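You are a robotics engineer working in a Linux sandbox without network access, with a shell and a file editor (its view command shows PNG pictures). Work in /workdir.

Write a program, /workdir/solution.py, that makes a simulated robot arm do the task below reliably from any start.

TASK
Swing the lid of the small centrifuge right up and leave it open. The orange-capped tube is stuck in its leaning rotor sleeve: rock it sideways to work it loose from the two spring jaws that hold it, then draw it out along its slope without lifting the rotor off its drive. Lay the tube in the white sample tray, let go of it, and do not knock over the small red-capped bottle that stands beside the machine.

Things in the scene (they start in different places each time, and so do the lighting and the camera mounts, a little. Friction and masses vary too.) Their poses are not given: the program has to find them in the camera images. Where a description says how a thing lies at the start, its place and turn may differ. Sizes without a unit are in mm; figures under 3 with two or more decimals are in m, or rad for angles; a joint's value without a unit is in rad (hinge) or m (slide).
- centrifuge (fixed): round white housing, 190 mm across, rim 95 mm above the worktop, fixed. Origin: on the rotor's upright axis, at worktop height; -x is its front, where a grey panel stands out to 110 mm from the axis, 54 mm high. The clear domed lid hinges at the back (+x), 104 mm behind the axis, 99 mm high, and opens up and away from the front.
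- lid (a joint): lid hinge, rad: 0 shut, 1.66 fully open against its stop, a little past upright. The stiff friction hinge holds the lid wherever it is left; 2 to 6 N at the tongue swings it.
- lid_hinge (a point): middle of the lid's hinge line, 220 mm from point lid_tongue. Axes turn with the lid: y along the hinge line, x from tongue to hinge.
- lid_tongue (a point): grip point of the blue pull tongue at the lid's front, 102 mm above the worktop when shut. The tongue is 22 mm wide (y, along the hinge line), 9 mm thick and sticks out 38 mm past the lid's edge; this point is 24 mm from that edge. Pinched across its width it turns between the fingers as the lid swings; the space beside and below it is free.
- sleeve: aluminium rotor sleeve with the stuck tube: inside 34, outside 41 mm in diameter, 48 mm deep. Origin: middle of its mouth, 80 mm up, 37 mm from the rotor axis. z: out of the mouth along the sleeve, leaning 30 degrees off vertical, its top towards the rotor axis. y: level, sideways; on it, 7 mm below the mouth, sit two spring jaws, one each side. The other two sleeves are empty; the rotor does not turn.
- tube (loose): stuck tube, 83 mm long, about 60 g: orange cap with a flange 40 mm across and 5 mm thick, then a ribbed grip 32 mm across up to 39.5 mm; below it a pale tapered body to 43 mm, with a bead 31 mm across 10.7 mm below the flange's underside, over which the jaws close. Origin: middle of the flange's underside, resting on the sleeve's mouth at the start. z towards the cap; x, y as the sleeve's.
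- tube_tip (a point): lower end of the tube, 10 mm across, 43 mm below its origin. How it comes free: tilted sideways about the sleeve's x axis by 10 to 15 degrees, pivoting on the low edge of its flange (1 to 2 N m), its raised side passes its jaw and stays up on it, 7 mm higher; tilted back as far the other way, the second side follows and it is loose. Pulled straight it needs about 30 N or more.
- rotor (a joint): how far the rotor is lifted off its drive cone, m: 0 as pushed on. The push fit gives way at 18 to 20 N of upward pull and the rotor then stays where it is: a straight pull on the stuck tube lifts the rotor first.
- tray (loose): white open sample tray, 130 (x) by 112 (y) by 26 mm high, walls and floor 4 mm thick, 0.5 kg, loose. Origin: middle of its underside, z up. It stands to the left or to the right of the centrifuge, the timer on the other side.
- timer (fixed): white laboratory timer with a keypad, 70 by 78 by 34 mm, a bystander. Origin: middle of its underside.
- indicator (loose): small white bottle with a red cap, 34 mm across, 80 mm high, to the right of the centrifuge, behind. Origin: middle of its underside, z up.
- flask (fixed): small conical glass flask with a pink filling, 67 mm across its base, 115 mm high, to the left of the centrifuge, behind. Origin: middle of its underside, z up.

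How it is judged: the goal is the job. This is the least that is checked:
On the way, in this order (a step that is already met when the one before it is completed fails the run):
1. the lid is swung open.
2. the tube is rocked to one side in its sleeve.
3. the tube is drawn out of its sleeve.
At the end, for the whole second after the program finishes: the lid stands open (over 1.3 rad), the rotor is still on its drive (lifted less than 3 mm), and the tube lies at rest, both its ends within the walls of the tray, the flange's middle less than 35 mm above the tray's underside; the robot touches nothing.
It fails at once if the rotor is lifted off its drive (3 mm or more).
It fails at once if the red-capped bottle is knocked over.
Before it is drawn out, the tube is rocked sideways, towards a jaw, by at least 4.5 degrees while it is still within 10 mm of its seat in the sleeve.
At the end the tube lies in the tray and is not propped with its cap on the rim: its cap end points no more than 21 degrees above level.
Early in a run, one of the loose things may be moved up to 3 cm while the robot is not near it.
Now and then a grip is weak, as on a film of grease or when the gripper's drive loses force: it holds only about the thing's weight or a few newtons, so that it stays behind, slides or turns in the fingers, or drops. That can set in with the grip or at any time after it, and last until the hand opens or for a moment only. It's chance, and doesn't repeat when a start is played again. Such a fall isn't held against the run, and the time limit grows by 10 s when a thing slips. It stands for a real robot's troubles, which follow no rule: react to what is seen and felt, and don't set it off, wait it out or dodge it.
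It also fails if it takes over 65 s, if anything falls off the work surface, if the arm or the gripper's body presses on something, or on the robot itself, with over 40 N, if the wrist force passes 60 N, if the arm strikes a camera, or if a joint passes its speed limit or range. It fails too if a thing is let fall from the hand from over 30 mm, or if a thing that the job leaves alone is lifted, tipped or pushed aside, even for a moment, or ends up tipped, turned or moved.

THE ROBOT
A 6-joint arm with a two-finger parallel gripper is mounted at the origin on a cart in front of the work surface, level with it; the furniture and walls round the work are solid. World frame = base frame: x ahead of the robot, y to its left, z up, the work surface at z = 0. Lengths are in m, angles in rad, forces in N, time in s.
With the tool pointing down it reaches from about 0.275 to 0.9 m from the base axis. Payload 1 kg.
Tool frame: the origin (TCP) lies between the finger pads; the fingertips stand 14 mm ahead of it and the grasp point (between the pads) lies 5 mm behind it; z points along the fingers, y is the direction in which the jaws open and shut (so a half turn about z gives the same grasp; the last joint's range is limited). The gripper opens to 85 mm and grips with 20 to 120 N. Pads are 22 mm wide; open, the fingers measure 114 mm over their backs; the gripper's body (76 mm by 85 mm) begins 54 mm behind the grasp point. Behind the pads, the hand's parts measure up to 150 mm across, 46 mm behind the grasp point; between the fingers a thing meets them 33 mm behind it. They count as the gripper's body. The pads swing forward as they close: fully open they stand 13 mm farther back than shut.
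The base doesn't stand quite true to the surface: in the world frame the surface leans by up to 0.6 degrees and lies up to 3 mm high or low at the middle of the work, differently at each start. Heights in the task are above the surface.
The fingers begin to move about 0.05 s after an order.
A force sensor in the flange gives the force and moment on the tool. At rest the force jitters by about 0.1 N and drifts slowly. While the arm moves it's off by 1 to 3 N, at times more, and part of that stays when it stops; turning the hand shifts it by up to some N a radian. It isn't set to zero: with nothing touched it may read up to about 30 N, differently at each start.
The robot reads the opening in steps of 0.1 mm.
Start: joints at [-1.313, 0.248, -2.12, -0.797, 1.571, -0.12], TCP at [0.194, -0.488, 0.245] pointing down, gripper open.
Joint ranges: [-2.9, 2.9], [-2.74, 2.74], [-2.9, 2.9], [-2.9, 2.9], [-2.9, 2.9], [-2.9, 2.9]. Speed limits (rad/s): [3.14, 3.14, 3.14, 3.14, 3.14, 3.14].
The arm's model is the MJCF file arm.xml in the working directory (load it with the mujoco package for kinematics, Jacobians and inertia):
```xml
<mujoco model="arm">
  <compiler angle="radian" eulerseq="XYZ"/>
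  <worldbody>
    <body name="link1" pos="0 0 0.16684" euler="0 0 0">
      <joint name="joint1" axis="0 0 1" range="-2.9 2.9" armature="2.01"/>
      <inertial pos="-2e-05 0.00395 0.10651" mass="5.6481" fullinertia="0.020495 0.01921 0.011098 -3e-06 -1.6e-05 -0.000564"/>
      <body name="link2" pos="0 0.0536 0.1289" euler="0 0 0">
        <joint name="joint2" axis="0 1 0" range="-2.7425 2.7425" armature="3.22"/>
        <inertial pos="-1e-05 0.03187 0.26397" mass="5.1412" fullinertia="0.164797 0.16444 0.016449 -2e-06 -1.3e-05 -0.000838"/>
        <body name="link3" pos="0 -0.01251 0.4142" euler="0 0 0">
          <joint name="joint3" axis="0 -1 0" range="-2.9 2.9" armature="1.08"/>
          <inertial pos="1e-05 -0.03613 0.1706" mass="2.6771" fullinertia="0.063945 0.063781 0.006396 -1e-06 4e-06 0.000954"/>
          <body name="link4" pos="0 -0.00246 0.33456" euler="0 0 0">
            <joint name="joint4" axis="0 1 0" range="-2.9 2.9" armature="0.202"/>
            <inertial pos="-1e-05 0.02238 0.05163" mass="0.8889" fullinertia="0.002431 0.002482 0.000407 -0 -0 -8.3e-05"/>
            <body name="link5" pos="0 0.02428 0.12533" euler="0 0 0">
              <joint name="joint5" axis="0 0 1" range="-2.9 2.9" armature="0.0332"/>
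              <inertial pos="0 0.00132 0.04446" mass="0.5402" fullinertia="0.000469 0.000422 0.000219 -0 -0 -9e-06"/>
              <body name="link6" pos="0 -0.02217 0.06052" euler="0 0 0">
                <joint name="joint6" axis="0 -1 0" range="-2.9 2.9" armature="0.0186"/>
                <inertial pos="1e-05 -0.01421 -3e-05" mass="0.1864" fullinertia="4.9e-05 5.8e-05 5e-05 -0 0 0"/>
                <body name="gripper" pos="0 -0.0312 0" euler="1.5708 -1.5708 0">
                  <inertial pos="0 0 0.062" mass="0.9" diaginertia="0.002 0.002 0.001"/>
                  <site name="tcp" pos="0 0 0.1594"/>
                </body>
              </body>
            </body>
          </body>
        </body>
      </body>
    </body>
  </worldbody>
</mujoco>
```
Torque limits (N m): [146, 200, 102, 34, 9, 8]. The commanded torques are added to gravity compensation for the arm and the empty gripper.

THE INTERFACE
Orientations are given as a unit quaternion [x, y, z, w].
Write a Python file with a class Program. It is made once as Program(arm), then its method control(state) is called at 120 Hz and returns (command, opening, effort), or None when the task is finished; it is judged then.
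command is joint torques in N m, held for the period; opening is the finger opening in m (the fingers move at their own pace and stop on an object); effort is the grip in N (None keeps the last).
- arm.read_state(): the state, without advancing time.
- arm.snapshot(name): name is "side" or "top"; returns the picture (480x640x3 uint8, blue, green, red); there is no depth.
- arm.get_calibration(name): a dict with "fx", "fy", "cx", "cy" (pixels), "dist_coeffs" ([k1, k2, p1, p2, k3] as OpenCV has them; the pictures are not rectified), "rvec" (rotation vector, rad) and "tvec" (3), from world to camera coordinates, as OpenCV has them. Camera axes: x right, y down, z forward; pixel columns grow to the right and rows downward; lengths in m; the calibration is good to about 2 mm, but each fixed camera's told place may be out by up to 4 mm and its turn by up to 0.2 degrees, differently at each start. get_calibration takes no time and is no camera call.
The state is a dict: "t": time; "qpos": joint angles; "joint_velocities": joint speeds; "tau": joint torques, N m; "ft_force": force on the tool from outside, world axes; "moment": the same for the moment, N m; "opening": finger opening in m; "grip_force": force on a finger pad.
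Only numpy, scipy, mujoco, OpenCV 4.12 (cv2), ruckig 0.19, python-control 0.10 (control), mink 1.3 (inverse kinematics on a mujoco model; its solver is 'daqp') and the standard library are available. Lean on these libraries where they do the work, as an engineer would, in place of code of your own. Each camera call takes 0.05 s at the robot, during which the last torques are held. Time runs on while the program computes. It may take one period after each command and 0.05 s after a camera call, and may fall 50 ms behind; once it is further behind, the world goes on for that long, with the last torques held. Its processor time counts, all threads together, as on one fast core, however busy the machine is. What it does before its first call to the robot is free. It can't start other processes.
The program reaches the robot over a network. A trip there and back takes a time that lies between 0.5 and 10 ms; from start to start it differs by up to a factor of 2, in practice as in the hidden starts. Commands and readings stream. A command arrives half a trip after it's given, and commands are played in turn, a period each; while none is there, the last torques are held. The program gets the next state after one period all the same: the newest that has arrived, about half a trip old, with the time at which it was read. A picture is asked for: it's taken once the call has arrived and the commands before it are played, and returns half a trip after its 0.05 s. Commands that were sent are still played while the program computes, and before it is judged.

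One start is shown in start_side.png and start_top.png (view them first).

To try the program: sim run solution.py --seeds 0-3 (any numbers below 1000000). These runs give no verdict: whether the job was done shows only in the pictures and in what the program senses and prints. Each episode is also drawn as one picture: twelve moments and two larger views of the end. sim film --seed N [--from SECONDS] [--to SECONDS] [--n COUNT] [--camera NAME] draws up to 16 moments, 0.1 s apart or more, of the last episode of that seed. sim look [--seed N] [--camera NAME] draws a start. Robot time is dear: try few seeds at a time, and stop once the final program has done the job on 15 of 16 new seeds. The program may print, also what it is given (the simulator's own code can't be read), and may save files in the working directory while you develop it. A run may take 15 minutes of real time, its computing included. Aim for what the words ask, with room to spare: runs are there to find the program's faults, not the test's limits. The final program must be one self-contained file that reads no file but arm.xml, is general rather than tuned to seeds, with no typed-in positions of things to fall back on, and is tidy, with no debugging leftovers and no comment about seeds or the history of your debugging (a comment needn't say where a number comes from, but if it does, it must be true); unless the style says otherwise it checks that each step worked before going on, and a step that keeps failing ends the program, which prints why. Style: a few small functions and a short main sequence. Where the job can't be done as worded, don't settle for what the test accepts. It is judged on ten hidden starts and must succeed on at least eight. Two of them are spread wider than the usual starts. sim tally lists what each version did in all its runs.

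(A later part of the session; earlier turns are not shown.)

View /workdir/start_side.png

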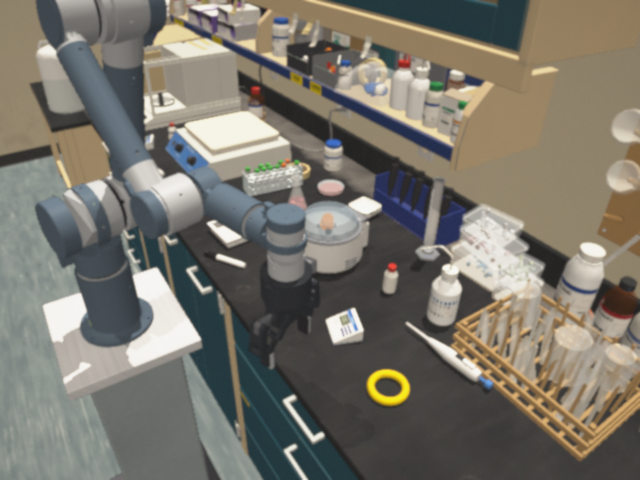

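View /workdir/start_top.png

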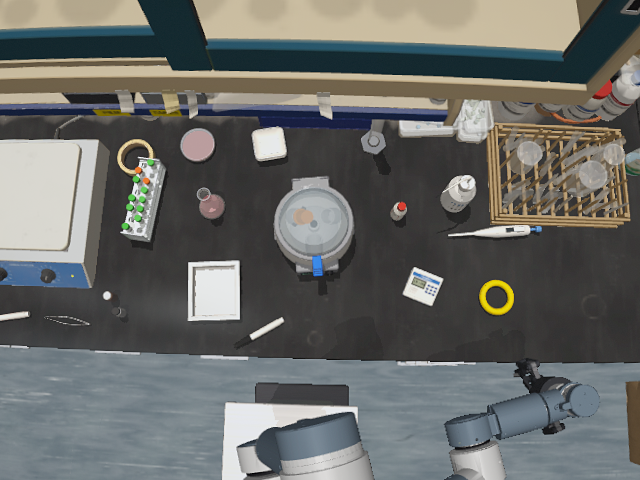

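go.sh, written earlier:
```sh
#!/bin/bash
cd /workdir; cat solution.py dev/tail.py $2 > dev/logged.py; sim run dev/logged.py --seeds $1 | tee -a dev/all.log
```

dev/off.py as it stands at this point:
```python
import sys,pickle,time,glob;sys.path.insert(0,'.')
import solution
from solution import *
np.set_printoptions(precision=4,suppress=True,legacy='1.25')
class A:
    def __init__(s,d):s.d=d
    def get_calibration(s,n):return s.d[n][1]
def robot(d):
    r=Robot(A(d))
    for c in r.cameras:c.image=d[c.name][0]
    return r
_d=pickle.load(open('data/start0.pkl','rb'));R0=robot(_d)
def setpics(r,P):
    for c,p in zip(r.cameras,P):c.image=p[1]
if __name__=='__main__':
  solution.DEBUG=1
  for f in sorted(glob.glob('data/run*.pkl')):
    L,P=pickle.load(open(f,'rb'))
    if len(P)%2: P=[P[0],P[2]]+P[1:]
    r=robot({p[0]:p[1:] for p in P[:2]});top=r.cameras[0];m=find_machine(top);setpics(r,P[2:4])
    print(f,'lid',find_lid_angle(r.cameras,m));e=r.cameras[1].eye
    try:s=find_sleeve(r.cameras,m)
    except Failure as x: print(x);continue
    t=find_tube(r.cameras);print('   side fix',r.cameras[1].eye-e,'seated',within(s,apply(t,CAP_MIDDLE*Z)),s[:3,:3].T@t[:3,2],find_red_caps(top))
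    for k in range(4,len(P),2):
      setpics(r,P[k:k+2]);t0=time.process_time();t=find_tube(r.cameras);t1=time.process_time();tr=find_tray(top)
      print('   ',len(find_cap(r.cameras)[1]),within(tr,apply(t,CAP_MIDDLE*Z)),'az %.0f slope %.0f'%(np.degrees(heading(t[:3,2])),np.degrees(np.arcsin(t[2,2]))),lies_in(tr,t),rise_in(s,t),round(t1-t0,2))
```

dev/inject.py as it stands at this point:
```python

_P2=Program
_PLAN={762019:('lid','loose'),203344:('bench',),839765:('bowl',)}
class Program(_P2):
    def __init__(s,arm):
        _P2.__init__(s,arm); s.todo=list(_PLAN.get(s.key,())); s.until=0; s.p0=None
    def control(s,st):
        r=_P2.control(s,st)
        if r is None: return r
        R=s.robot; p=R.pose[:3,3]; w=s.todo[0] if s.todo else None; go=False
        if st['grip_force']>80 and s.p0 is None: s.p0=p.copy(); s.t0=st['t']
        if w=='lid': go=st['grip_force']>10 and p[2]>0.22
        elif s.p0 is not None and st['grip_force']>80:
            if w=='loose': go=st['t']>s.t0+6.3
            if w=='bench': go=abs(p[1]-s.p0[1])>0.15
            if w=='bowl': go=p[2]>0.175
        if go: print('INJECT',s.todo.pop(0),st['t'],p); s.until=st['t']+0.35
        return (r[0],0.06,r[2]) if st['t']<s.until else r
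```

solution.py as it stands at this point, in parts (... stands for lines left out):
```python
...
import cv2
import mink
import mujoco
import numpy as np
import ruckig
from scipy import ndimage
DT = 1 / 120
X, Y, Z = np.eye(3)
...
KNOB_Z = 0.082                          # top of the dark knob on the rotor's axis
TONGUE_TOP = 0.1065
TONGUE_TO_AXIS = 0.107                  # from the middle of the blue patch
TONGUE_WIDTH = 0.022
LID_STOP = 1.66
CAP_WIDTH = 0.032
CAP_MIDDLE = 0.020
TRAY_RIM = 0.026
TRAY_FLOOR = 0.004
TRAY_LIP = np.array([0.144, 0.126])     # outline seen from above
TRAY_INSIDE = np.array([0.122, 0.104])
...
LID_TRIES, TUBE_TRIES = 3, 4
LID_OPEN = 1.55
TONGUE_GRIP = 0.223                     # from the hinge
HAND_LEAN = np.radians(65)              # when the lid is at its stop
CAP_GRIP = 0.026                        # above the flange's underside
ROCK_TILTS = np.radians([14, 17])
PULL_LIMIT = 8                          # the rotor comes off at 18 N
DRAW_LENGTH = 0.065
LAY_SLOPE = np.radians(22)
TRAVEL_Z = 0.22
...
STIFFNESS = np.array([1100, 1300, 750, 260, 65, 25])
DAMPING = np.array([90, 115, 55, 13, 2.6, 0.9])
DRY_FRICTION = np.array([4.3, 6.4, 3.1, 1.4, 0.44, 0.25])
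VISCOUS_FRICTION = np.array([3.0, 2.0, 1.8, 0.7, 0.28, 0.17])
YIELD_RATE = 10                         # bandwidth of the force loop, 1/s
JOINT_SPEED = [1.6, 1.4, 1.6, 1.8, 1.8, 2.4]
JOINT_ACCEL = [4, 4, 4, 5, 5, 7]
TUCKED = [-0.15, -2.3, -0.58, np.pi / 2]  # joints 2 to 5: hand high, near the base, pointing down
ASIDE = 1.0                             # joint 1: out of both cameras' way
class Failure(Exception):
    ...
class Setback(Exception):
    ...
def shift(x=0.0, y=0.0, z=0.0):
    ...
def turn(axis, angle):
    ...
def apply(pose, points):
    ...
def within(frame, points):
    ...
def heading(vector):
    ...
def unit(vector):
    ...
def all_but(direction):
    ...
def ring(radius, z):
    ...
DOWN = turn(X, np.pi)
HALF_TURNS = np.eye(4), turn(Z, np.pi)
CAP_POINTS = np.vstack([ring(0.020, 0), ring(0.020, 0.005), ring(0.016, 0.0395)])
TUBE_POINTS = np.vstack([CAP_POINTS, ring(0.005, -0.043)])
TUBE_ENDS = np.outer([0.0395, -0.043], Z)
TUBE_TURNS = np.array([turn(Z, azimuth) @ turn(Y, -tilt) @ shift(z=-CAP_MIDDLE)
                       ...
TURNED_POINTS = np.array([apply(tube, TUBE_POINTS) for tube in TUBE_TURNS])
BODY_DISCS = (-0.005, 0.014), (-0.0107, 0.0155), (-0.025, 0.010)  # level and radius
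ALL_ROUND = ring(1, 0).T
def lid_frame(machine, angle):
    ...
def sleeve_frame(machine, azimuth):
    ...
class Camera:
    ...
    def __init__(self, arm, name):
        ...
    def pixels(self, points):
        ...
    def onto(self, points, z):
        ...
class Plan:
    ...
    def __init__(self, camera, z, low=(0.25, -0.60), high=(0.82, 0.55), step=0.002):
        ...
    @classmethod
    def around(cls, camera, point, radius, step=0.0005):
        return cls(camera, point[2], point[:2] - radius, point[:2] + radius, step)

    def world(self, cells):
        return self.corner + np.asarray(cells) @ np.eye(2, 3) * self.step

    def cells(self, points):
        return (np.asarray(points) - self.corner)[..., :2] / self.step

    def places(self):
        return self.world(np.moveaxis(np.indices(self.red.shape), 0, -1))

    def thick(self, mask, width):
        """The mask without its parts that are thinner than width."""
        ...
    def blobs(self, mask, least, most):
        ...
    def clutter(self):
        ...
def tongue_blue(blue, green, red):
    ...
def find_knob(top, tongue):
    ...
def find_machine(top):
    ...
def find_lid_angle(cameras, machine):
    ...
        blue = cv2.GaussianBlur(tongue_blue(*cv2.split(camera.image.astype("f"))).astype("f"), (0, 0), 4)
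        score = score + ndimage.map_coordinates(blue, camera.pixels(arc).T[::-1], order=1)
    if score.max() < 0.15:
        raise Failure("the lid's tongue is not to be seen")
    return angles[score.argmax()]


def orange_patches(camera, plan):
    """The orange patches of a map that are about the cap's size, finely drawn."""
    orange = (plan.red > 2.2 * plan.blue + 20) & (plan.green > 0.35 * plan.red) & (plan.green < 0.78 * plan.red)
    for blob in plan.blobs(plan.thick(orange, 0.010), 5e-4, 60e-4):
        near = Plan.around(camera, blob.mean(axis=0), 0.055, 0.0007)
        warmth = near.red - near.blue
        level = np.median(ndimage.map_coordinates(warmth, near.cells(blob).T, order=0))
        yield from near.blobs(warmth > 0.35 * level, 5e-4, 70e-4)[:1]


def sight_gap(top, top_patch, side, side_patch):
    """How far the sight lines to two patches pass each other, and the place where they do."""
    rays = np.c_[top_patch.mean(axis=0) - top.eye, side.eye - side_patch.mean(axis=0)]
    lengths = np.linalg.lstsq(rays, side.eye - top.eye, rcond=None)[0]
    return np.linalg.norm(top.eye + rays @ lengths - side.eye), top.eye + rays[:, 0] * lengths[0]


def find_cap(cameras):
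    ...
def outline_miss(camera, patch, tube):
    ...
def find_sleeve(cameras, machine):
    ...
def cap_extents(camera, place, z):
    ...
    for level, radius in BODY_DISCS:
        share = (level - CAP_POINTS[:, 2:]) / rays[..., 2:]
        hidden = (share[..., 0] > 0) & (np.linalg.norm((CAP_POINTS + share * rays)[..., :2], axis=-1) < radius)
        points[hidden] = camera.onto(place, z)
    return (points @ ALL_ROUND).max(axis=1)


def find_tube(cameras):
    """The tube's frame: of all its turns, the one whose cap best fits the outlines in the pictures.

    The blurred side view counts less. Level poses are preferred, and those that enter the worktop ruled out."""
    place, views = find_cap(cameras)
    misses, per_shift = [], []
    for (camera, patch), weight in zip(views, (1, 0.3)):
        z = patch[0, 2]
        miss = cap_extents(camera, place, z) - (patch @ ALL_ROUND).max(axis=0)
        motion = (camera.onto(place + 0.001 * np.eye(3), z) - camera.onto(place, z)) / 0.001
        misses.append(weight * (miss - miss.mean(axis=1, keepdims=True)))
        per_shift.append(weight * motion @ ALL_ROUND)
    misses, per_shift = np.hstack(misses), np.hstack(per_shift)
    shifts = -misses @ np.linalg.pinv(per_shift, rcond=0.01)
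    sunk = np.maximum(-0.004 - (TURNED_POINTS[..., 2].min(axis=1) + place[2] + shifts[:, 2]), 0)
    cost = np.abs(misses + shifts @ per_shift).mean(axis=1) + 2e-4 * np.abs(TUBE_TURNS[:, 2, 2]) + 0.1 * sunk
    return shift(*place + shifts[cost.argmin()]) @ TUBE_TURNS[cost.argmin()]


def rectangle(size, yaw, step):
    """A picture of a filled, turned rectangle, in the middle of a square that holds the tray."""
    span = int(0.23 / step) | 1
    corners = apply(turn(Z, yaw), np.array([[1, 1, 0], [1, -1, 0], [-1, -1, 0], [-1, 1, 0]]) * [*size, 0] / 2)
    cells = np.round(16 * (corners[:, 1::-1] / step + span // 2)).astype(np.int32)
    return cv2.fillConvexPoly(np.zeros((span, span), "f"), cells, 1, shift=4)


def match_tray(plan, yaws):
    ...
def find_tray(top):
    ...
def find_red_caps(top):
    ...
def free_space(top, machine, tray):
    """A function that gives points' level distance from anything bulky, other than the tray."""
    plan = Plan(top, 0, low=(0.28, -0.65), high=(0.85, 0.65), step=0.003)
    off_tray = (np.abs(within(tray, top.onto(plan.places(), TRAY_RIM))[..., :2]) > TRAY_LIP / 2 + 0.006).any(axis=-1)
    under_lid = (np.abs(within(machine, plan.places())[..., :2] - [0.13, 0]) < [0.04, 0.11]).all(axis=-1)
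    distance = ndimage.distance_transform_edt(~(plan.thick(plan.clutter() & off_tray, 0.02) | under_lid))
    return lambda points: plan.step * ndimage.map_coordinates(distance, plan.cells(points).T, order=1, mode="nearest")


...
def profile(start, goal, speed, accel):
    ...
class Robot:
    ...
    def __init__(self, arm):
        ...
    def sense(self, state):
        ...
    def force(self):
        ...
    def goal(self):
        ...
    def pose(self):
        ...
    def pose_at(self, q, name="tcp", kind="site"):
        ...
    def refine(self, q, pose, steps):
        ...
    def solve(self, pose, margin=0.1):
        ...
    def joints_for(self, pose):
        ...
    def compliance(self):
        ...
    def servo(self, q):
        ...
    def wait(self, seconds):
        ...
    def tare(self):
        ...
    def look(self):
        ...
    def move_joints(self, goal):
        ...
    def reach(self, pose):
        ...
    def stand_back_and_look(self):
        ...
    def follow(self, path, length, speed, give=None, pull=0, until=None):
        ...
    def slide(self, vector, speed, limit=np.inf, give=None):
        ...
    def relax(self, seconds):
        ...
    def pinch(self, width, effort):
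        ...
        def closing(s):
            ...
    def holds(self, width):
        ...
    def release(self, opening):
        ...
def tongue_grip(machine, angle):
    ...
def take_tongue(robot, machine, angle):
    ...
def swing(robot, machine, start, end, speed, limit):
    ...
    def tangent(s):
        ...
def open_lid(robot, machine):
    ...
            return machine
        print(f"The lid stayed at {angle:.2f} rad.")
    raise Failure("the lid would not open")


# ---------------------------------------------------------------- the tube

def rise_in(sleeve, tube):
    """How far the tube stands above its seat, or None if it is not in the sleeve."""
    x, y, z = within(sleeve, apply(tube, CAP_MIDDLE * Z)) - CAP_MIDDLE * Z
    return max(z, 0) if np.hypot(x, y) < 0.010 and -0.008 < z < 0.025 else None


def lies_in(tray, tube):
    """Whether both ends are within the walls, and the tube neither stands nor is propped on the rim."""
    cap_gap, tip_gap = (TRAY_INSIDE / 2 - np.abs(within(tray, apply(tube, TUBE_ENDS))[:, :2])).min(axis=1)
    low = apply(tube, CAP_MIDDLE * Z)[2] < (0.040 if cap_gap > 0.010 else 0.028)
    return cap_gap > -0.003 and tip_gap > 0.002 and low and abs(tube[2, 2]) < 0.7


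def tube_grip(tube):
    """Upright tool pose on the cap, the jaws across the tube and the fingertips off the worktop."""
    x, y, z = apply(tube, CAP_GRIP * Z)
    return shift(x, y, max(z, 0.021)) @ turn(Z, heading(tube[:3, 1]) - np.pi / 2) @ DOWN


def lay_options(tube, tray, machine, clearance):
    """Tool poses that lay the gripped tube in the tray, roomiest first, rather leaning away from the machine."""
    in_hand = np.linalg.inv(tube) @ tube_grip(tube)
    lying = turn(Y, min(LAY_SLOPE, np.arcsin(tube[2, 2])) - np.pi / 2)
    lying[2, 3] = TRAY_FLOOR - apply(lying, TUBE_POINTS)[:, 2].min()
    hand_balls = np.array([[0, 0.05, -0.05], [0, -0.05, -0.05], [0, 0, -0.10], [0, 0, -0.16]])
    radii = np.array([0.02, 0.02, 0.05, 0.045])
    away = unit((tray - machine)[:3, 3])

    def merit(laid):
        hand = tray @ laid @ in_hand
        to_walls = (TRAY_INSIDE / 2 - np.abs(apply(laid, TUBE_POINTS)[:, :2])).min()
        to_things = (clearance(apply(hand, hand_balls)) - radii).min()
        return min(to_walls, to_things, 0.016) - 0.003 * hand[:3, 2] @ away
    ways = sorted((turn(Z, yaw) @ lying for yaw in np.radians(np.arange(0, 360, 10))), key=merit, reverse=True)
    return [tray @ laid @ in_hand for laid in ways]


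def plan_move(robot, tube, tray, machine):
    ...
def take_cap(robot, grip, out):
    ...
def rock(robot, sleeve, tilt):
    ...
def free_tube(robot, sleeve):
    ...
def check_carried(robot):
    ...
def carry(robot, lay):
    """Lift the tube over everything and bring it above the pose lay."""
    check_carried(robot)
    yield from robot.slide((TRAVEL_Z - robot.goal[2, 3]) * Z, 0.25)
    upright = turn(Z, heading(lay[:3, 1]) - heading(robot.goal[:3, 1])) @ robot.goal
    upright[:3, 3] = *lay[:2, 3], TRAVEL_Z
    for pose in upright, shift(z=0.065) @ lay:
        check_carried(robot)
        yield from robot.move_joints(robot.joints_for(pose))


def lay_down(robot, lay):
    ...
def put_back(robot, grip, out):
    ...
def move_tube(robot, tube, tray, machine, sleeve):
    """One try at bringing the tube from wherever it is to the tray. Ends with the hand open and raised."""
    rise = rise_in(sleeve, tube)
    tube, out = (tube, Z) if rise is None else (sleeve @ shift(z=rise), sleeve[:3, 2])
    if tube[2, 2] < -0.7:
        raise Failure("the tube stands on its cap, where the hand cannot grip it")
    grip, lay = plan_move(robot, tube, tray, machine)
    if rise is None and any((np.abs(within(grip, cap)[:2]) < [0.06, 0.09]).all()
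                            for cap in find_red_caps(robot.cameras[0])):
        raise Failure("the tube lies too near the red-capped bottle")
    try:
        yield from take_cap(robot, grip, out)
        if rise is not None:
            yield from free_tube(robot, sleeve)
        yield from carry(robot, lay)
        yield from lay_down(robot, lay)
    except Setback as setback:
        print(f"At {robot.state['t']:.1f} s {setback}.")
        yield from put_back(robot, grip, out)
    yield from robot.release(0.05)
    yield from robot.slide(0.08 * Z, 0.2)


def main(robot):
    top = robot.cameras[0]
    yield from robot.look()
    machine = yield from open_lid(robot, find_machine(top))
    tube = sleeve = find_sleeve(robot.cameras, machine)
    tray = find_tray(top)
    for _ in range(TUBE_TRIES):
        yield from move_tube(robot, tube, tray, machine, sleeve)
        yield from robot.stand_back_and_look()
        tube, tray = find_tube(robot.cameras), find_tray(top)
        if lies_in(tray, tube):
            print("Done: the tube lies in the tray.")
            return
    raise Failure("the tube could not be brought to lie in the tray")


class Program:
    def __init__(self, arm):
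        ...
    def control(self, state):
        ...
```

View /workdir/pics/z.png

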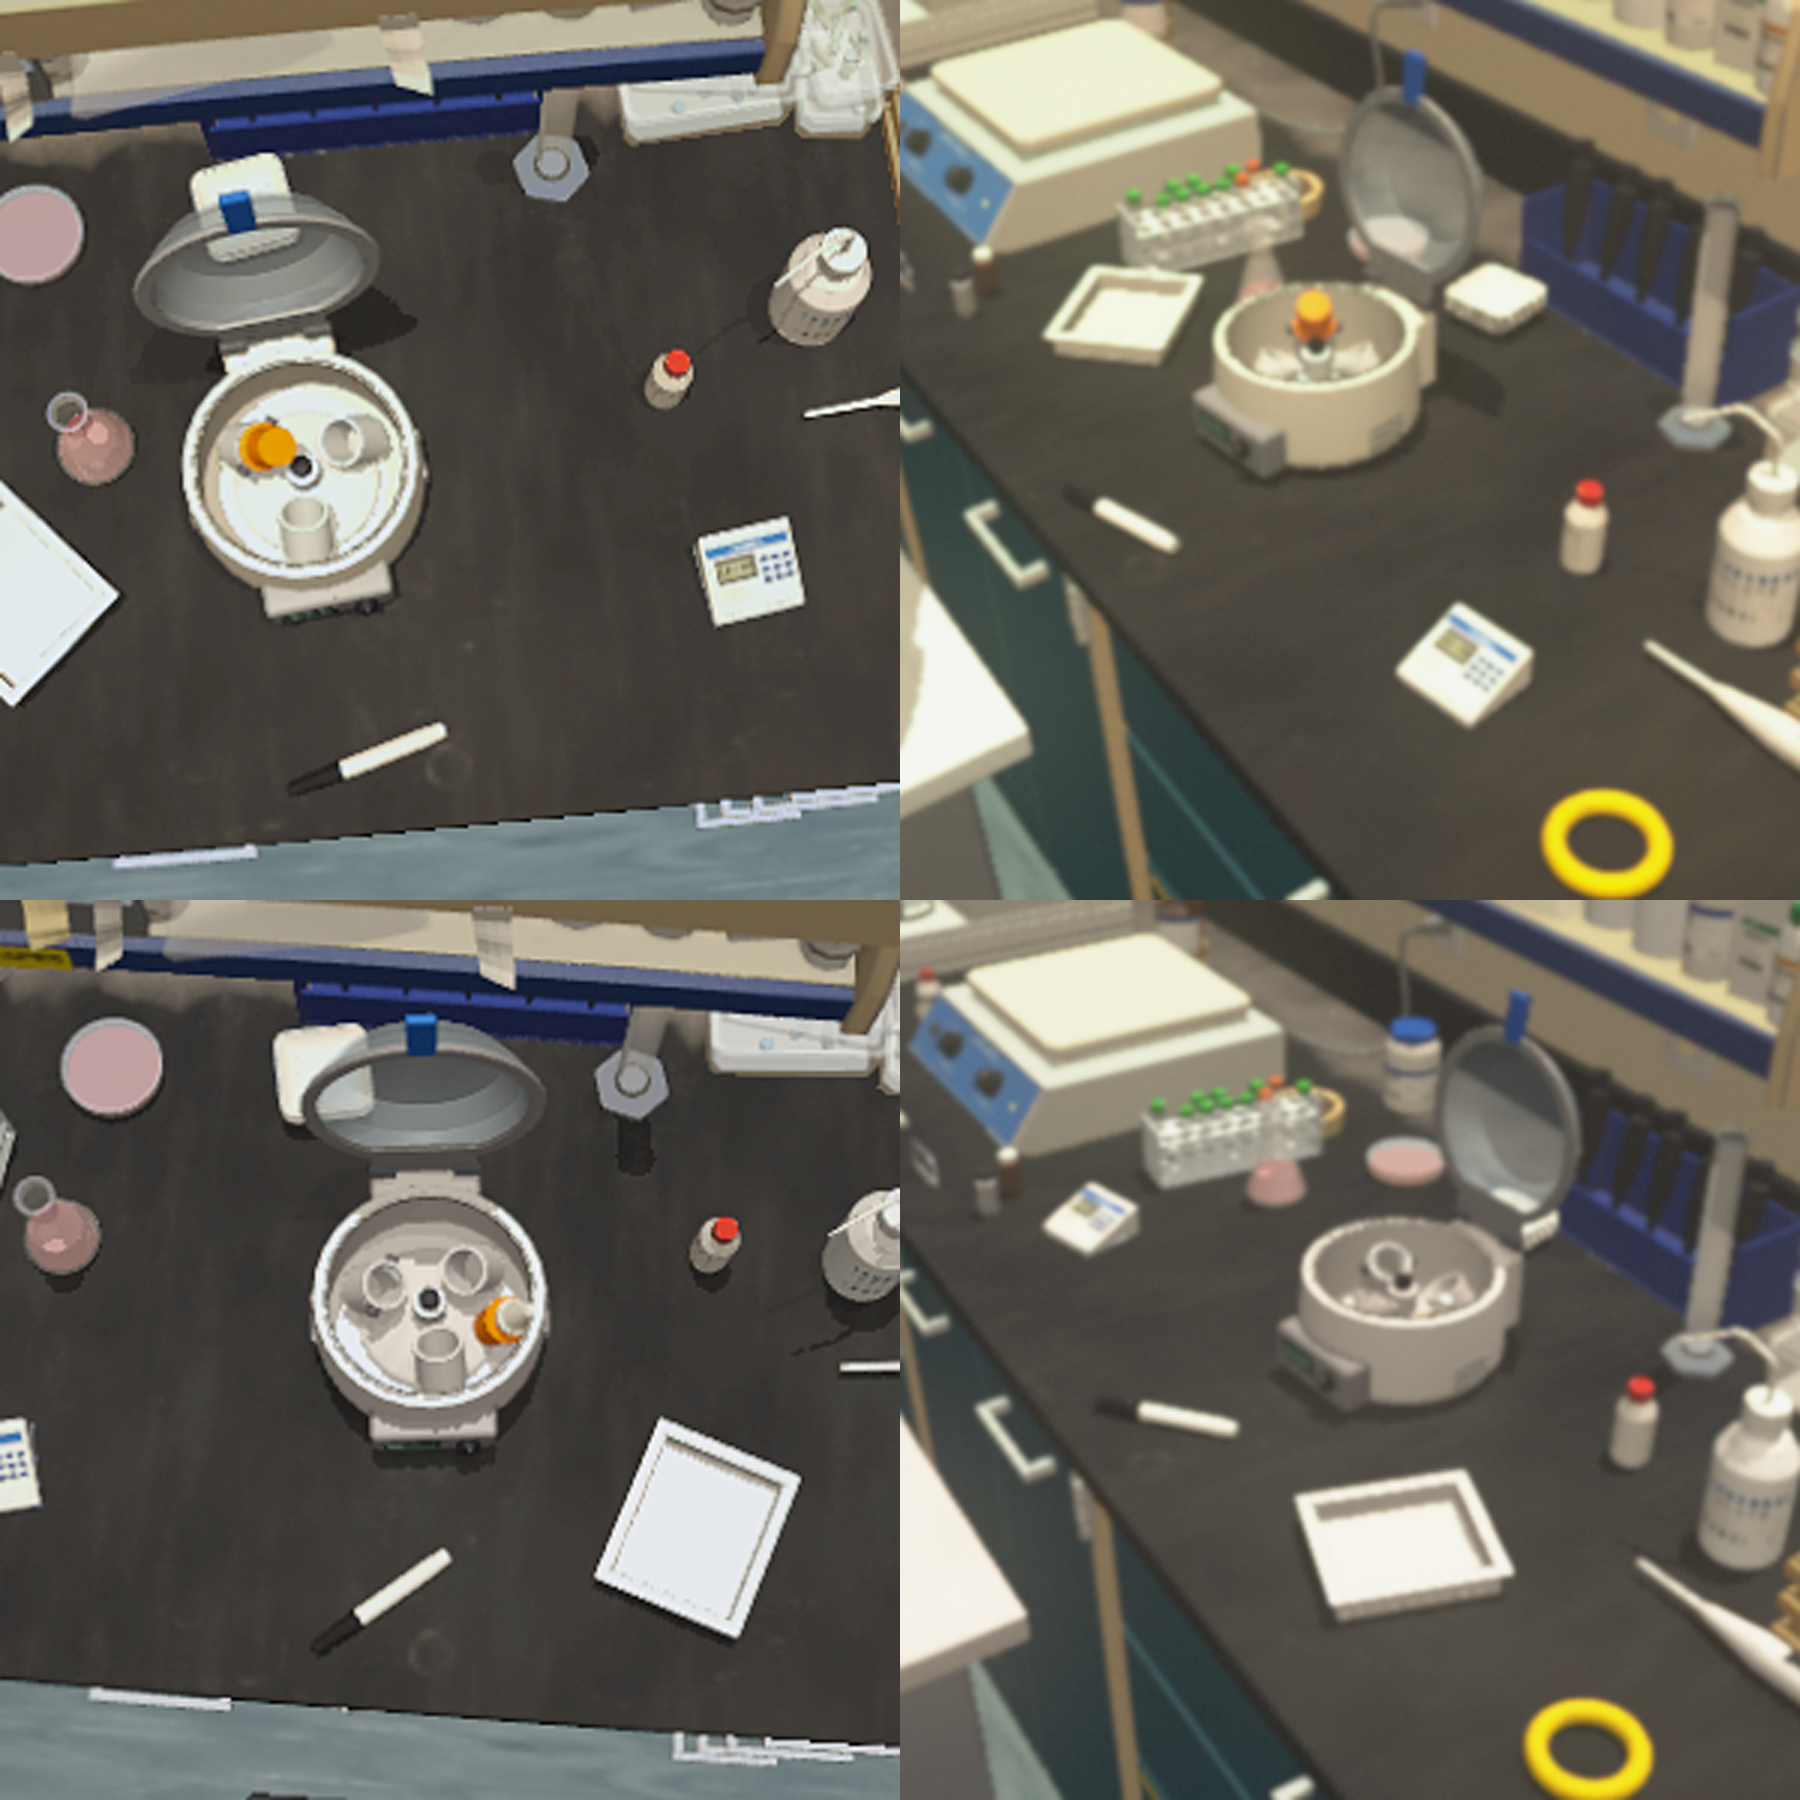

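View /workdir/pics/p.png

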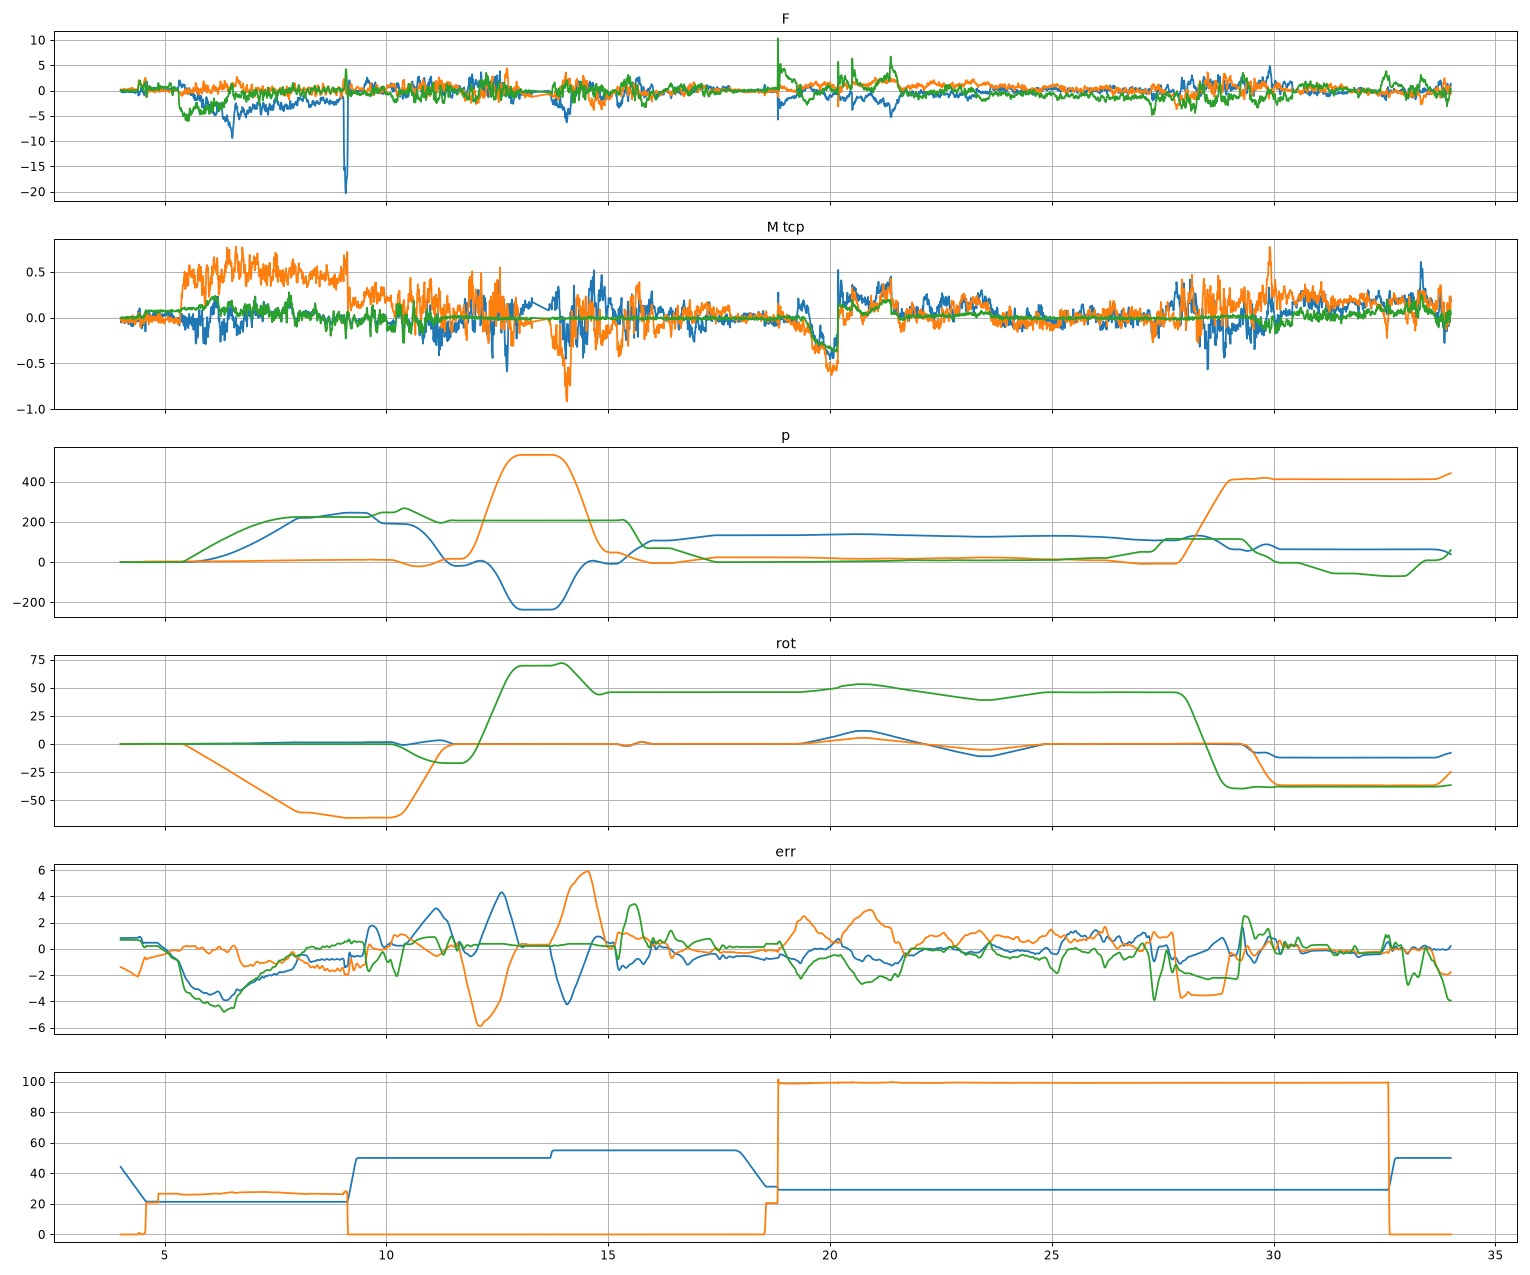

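```bash
cd /workdir; cat > dev/col.py <<'E'
import sys;sys.path.insert(0,'dev')
from off import *
for f in sorted(glob.glob('data/run*.pkl')):
    L,P=pickle.load(open(f,'rb'));r=robot({p[0]:p[1:] for p in P[-2:]})
    for c in r.cameras:
        plan=Plan(c,.06);o=(plan.red>1.6*plan.blue+10)&(plan.green>.35*plan.red)&(plan.green<.82*plan.red)
        out=[]
        for b in plan.blobs(plan.thick(o,.01),4e-4,80e-4):
            ij=tuple(np.round(plan.cells(b)).astype(int).T);out.append((b.mean(0)[:2].round(2).tolist(),len(b)*4,[int(np.median(x[ij])) for x in(plan.blue,plan.green,plan.red)]))
        print(f[8:14],c.name,out)
E
python dev/col.py
```

```text
203344 top [([0.57, 0.07], 1508, [0, 155, 224])]
203344 side [([0.59, 0.09], 2364, [57, 123, 194]), ([0.62, -0.54], 1812, [73, 116, 150]), ([0.59, -0.55], 1268, [72, 116, 150]), ([0.71, 0.41], 1268, [85, 130, 192]), ([0.75, -0.5], 504, [75, 116, 149])]
328290 top [([0.34, 0.29], 1196, [0, 136, 217])]
328290 side [([0.32, 0.25], 2028, [53, 142, 232]), ([0.62, -0.54], 1768, [72, 110, 140]), ([0.59, -0.55], 1212, [72, 111, 140]), ([0.71, 0.43], 1200, [78, 121, 185])]
450349 top [([0.4, -0.16], 1120, [1, 140, 226])]
450349 side [([0.61, -0.54], 4244, [61, 98, 126]), ([0.72, 0.44], 1432, [70, 110, 168]), ([0.39, -0.19], 1224, [37, 132, 230]), ([0.74, -0.49], 832, [61, 95, 124]), ([0.67, -0.49], 420, [65, 106, 139])]
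465854 top [([0.64, -0.5], 1744, [81, 125, 157]), ([0.61, -0.57], 1328, [82, 127, 158]), ([0.39, -0.28], 1136, [0, 135, 232]), ([0.8, -0.5], 604, [84, 130, 163]), ([0.71, -0.5], 424, [83, 129, 162])]
465854 side [([0.62, -0.53], 7120, [91, 139, 178]), ([0.37, -0.31], 1768, [26, 148, 244]), ([0.72, 0.43], 1096, [80, 122, 187]), ([0.74, -0.49], 1000, [89, 135, 173])]
474282 top [([0.61, -0.53], 2392, [74, 118, 147]), ([0.47, -0.24], 1224, [0, 125, 221]), ([0.75, -0.5], 820, [79, 126, 157])]
474282 side [([0.62, -0.53], 7272, [89, 139, 178]), ([0.45, -0.27], 1912, [32, 150, 244]), ([0.75, -0.49], 1228, [91, 137, 173]), ([0.72, 0.45], 1048, [91, 137, 201])]
583031 top [([0.43, 0.3], 1244, [0, 129, 226])]
583031 side [([0.75, -0.5], 2056, [90, 142, 184]), ([0.41, 0.25], 1804, [73, 141, 230]), ([0.71, 0.41], 1324, [85, 128, 198]), ([0.37, 0.38], 620, [38, 53, 76])]
684420 top [([0.74, -0.49], 3108, [87, 131, 164]), ([0.62, -0.5], 1456, [80, 122, 153]), ([0.61, -0.57], 1332, [89, 133, 166]), ([0.45, 0.25], 1212, [1, 132, 232])]
684420 side [([0.62, -0.53], 7096, [84, 129, 166]), ([0.43, 0.19], 2448, [44, 135, 232]), ([0.71, 0.42], 1128, [80, 118, 179]), ([0.75, -0.49], 1052, [83, 126, 159])]
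762019 top [([0.33, 0.23], 1192, [0, 142, 224])]
762019 side [([0.31, 0.19], 2284, [36, 141, 228]), ([0.72, 0.44], 1216, [72, 113, 167])]
839765 top [([0.58, -0.08], 632, [4, 109, 185])]
839765 side [([0.61, -0.54], 3424, [71, 109, 137]), ([0.71, 0.43], 996, [82, 122, 182])]
982425 top [([0.46, -0.35], 1092, [55, 145, 217])]
982425 side [([0.63, -0.53], 5320, [80, 120, 151]), ([0.44, -0.38], 1604, [34, 157, 242]), ([0.72, 0.43], 1068, [81, 121, 186]), ([0.75, -0.49], 680, [78, 115, 146])]
```

```bash
cd /workdir; python - <<'E'
s=open('solution.py').read()
a=s.index("def orange_patches");b=s.index("def sight_gap")
s=s[:a]+'''def orange_patches(camera, plan):
    """The orange patches of a map that are about the cap's size, finely drawn, the purest first."""
    purity = plan.red - 2.4 * plan.blue
    orange = (purity > 10) & (plan.green > 0.35 * plan.red) & (plan.green < 0.78 * plan.red)
    for blob in sorted(plan.blobs(plan.thick(orange, 0.010), 3e-4, 60e-4), key=lambda b: -plan.at(purity, b).mean()):
        near = Plan.around(camera, blob.mean(axis=0), 0.055, 0.0007)
        warmth = near.red - 1.25 * near.blue
        yield from near.blobs(warmth > 0.28 * np.median(near.at(warmth, blob)), 3e-4, 70e-4)[:1]


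'''+s[b:]
s=s.replace('''    def cells(self, points):
        return (np.asarray(points) - self.corner)[..., :2] / self.step
''','''    def at(self, layer, points):
        """The values of a layer of the map under world points."""
        cells = (points - self.corner)[:, :2] / self.step
        return ndimage.map_coordinates(layer, cells.T, order=1, mode="nearest")
''')
s=s.replace('''plan.step * ndimage.map_coordinates(distance, plan.cells(points).T, order=1, mode="nearest")''','plan.step * plan.at(distance, points)')
s=s.replace('''def find_tube(cameras):
    """The tube's frame: of all its turns, the one whose cap best fits the outlines in the pictures.

    The blurred side view counts less. Level poses are preferred, and those that enter the worktop ruled out."""
    place, views = find_cap(cameras)
''','''def fit_tube(place, views):
    """Of all turns of a tube near place, the one whose cap best fits the outlines in the pictures.

    The blurred side view counts less. Level poses are preferred, and those that enter the worktop ruled out."""
''')
s=s.replace('''def rectangle(''','''def find_tube(cameras, sleeve):
    """The tube's frame, whether it is still in its sleeve or somewhere else."""
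    place, views = find_cap(cameras)

    def miss(tube):
        return np.mean([np.linalg.norm(outline_miss(camera, patch, tube)) for camera, patch in views])
    sleeved = min((sleeve @ shift(z=rise) for rise in np.arange(0, 0.02, 0.001)), key=miss)
    return sleeved if miss(sleeved) < 0.008 else fit_tube(place, views)


def rectangle(''')
a=s.index("def rise_in");b=s.index("def lies_in")
s=s[:a]+'''def sits_in(sleeve, tube):
    x, y, rise = within(sleeve, tube[:3, 3])
    return np.hypot(x, y) < 0.002 and -0.002 < rise < 0.025


'''+s[b:]
s=s.replace('''    rise = rise_in(sleeve, tube)
    tube, out = (tube, Z) if rise is None else (sleeve @ shift(z=rise), sleeve[:3, 2])
    if tube[2, 2] < -0.7:
        raise Failure("the tube stands on its cap, where the hand cannot grip it")
    grip, lay = plan_move(robot, tube, tray, machine)
    if rise is None and any((np.abs(within(grip, cap)[:2]) < [0.06, 0.09]).all()
                            for cap in find_red_caps(robot.cameras[0])):
        raise Failure("the tube lies too near the red-capped bottle")
''','''    sleeved = sits_in(sleeve, tube)
    if not sleeved:
        check_within_grasp(robot.cameras[0], tube)
    out = sleeve[:3, 2] if sleeved else Z
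    grip, lay = plan_move(robot, tube, tray, machine)
''').replace("        if rise is not None:\n","        if sleeved:\n").replace("find_tube(robot.cameras), find_tray","find_tube(robot.cameras, sleeve), find_tray")
s=s.replace('''def lay_options(''','''def check_within_grasp(top, tube):
    if tube[2, 2] < -0.7:
        raise Failure("the tube stands on its cap, where the hand cannot grip it")
    if any((np.abs(within(tube_grip(tube), cap)[:2]) < [0.05, 0.085]).all() for cap in find_red_caps(top)):
        raise Failure("the tube lies too near the red-capped bottle to be picked up")


def lay_options(''')
s=s.replace('''    yield from robot.slide((TRAVEL_Z - robot.goal[2, 3]) * Z, 0.25)
''','''    if (yield from robot.slide((TRAVEL_Z - robot.goal[2, 3]) * Z, 0.15, 1.5 * PULL_LIMIT)):
        raise Setback("the tube caught on something")
''')
open('solution.py','w').write(s)
o=open('dev/off.py').read()
o=o.replace("t=find_tube(r.cameras);print","t=find_tube(r.cameras,s);print").replace("t=find_tube(r.cameras);t1","t=find_tube(r.cameras,s);t1").replace("rise_in(s,t)","sits_in(s,t)").replace("    print(f,'lid',find_lid_angle(r.cameras,m));e","    k0=2\n    while find_lid_angle(r.cameras,m)<1.5: k0+=2;setpics(r,P[k0:k0+2])\n    print(f,'lid',find_lid_angle(r.cameras,m));e").replace("range(4,len(P),2)","range(k0+2,len(P),2)")
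open('dev/off.py','w').write(o)
E
python dev/off.py; sed -i "s/^_PLAN=.*/_PLAN={203344:('bench',),198674:('bench',),664209:('stay',)}/; s/            if w=='bench'.*/&\n            if w=='stay': go=st['t']>s.t0+6.6/; s/s.until=st\['t'\]+0.35/s.until=st['t']+(1.6 if w=='stay' else 0.35)/" dev/inject.py;  dev/go.sh 8 dev/inject.py; dev/go.sh 10-11 dev/inject.py
```

```text
data/run203344.pkl lid 1.6600000000000001
   side fix [-0.0012  0.0075  0.    ] seated [0.    0.    0.021] [ 0. -0.  1.] [array([ 0.6082, -0.2669,  0.08  ])]
    2 [-0.0926 -0.2289  0.0973] az -121 slope 60 False True 0.02
data/run328290.pkl lid 1.6600000000000001
   side fix [-0.0047 -0.0015  0.    ] seated [-0.    0.    0.02] [0. 0. 1.] [array([ 0.6368, -0.2236,  0.08  ])]
    2 [0.0304 0.0183 0.0263] az 170 slope 4 True False 0.17
data/run450349.pkl lid 1.6600000000000001
   side fix [-0.0032 -0.0077  0.    ] seated [ 0.   -0.    0.02] [0. 0. 1.] [array([ 0.6545, -0.2723,  0.08  ])]
    2 [0.0282 0.0179 0.0187] az 75 slope -16 True False 0.1
data/run465854.pkl lid 1.6600000000000001
   side fix [ 0.0039 -0.0041  0.    ] seated [ 0.   -0.    0.02] [ 0. -0.  1.] [array([ 0.6319, -0.3077,  0.08  ])]
    2 [-0.0323 -0.0207  0.0202] az -60 slope -6 True False 0.1
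data/run474282.pkl lid 1.6600000000000001
   side fix [ 0.     -0.0088  0.    ] seated [-0.    0.    0.02] [0. 0. 1.] [array([ 0.5819, -0.2596,  0.08  ])]
    2 [-0.0294 -0.0208  0.0204] az -100 slope 14 True False 0.09
data/run583031.pkl lid 1.6600000000000001
   side fix [-0.0052  0.0096  0.    ] seated [0.   0.   0.02] [-0. -0.  1.] [array([ 0.639 , -0.1878,  0.08  ])]
    2 [0.0264 0.0169 0.0229] az 95 slope -6 True False 0.09
data/run684420.pkl lid 1.6600000000000001
   side fix [0.0003 0.0017 0.    ] seated [0.   0.   0.02] [ 0. -0.  1.] [array([ 0.5899, -0.2887,  0.08  ])]
    2 [-0.0191  0.022   0.0203] az 140 slope -6 True False 0.16
data/run762019.pkl lid 1.6600000000000001
   side fix [ 0.0013 -0.0067  0.    ] seated [-0.    0.    0.02] [-0. -0.  1.] [array([ 0.5081, -0.1566,  0.08  ])]
    2 [ 0.009  -0.004   0.0233] az 140 slope -6 True False 0.08
data/run839765.pkl lid 1.6600000000000001
   side fix [ 0.0111 -0.0012  0.    ] seated [0.   0.   0.02] [-0.  0.  1.] [array([ 0.6708, -0.2654,  0.08  ])]
    2 [-0.0693 -0.2997  0.0973] az -105 slope 60 False True 0.03
    1 [-0.0942 -0.219   0.0215] az -5 slope -56 False False 0.05
data/run982425.pkl lid 1.6600000000000001
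   side fix [-0.0062 -0.0079  0.    ] seated [ 0.   -0.    0.02] [-0. -0.  1.] [array([ 0.6357, -0.2474,  0.08  ])]
    2 [-0.0382  0.0123  0.0202] az -50 slope -6 True False 0.09
seed 8: ran (50.19 s, 1.03 s of it while the program computed)
  peaks (forces smoothed over 0.04 s; joint_speed as a share of its limit): {'wrist_N': 13.89, 'joint_speed': 0.76}
  printed:
    KEY 203344
      0.2 find_machine (array([0.5504, 0.0429]), 7)
      5.5 take_tongue [-0.0001  0.001   0.    ]
     13.3 open_lid 
     13.3 find_sleeve ((array([0.5695, 0.0755]), 59), 'lid', 1.6600000000000001)
     13.3 find_tray (array([0.48, 0.3 ]), 42)
     13.3 plan_move (102, array([ 0.69,  0.86, -1.84, -0.78,  0.99,  2.16]))
     19.1 take_cap [-0.0004  0.0014 -0.0012]
     24.9 rock [-0.0016 -0.0064  0.0416]
    INJECT bench 28.725 [0.5237 0.214  0.2208]
    At 30.3 s the tube slipped out of the hand.
     33.5 find_tube (array([0.4948, 0.3318, 0.024 ]), array([ 0.0867, -0.9907, -0.1045]))
     33.5 find_tray (array([0.48, 0.3 ]), 42)
     33.5 plan_move (123, array([ 0.43,  0.86, -2.17, -1.46,  1.57, -0.3 ]))
     40.3 take_cap [-0.      0.0007 -0.0072]
     45.3 lay_down (array([-0.0012, -0.0004,  0.0087]), 0.028575, 100)
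     48.5 find_tube (array([0.4615, 0.2864, 0.0249]), array([-0.7054, -0.7054,  0.0698]))
     48.5 find_tray (array([0.482, 0.3  ]), 42)
    Done: the tube lies in the tray.
    max pull while gripping hard 3.9
seed 8 drawn, picture: /workdir/pics/film_36_8.png
1 run
seed 10: ran (49.05 s, 1.02 s of it while the program computed)
  peaks (forces smoothed over 0.04 s; joint_speed as a share of its limit): {'wrist_N': 19.95, 'joint_speed': 0.76}
  printed:
    KEY 198674
      0.2 find_machine (array([ 0.5502, -0.1421]), -8)
      5.3 take_tongue [-0.0003 -0.0019 -0.    ]
     13.3 open_lid 
     13.3 find_sleeve ((array([ 0.5692, -0.1124]), 59), 'lid', 1.6600000000000001)
     13.3 find_tray (array([0.468, 0.265]), 78)
     13.3 plan_move (98, array([ 0.65,  0.83, -1.91, -0.81,  1.  ,  2.19]))
     19.4 take_cap [-0.0006  0.0001 -0.0007]
     25.1 rock [-0.0016 -0.0054  0.0441]
    INJECT bench 28.6917 [0.5583 0.0274 0.2185]
    At 29.8 s the tube slipped out of the hand.
     32.9 find_tube (array([0.4348, 0.1124, 0.0194]), array([ 0.9606, -0.2574, -0.1045]))
     32.9 find_tray (array([0.468, 0.265]), 78)
     32.9 plan_move (173, array([ 0.36,  0.85, -2.23, -1.51,  1.57,  2.14]))
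     38.7 take_cap [ 0.0001 -0.0001 -0.0008]
     44.2 lay_down (array([-0.0011, -0.001 ,  0.008 ]), 0.028829, 100)
     47.4 find_tube (array([0.4609, 0.2401, 0.0269]), array([-0.1732, -0.9824,  0.0698]))
     47.4 find_tray (array([0.468, 0.265]), 78)
    Done: the tube lies in the tray.
    max pull while gripping hard 3.7
seed 11: ran (56.0 s, 1.01 s of it while the program computed)
  peaks (forces smoothed over 0.04 s; joint_speed as a share of its limit): {'wrist_N': 12.5, 'joint_speed': 0.76}
  printed:
    KEY 664209
      0.2 find_machine (array([ 0.5896, -0.0721]), -11)
      5.4 take_tongue [0.0003 0.0018 0.    ]
     13.2 open_lid 
     13.2 find_sleeve ((array([ 0.6209, -0.0502]), 33), 'lid', 1.6600000000000001)
     13.2 find_tray (array([0.495, 0.297]), 14)
     13.2 plan_move (154, array([ 0.67,  1.12, -2.15, -2.03,  0.98,  1.03]))
     19.2 take_cap [-0.0001  0.0037 -0.0023]
     24.9 rock [ 0.0005 -0.0019  0.0375]
    INJECT stay 25.4 [ 0.6035 -0.0632  0.1167]
    At 27.9 s the tube slipped out of the hand.
     31.4 find_tube (array([ 0.6126, -0.0556,  0.0973]), array([-0.4191, -0.2727,  0.866 ]))
     31.4 find_tray (array([0.495, 0.297]), 14)
     31.4 plan_move (154, array([ 0.67,  1.12, -2.15, -2.03,  0.98,  1.03]))
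     37.3 take_cap [ 0.     0.004 -0.002]
     43.1 rock [-0.0021 -0.0091  0.0336]
     51.0 lay_down (array([ 0.0004, -0.0001, -0.0071]), 0.028956, 99)
     54.2 find_tube (array([0.4637, 0.3104, 0.0209]), array([-0.9013,  0.4203, -0.1045]))
     54.2 find_tray (array([0.495, 0.297]), 14)
    Done: the tube lies in the tray.
    max pull while gripping hard 4.5
seed 10 drawn, picture: /workdir/pics/film_38_10.png
seed 11 drawn, picture: /workdir/pics/film_38_11.png
2 run
```

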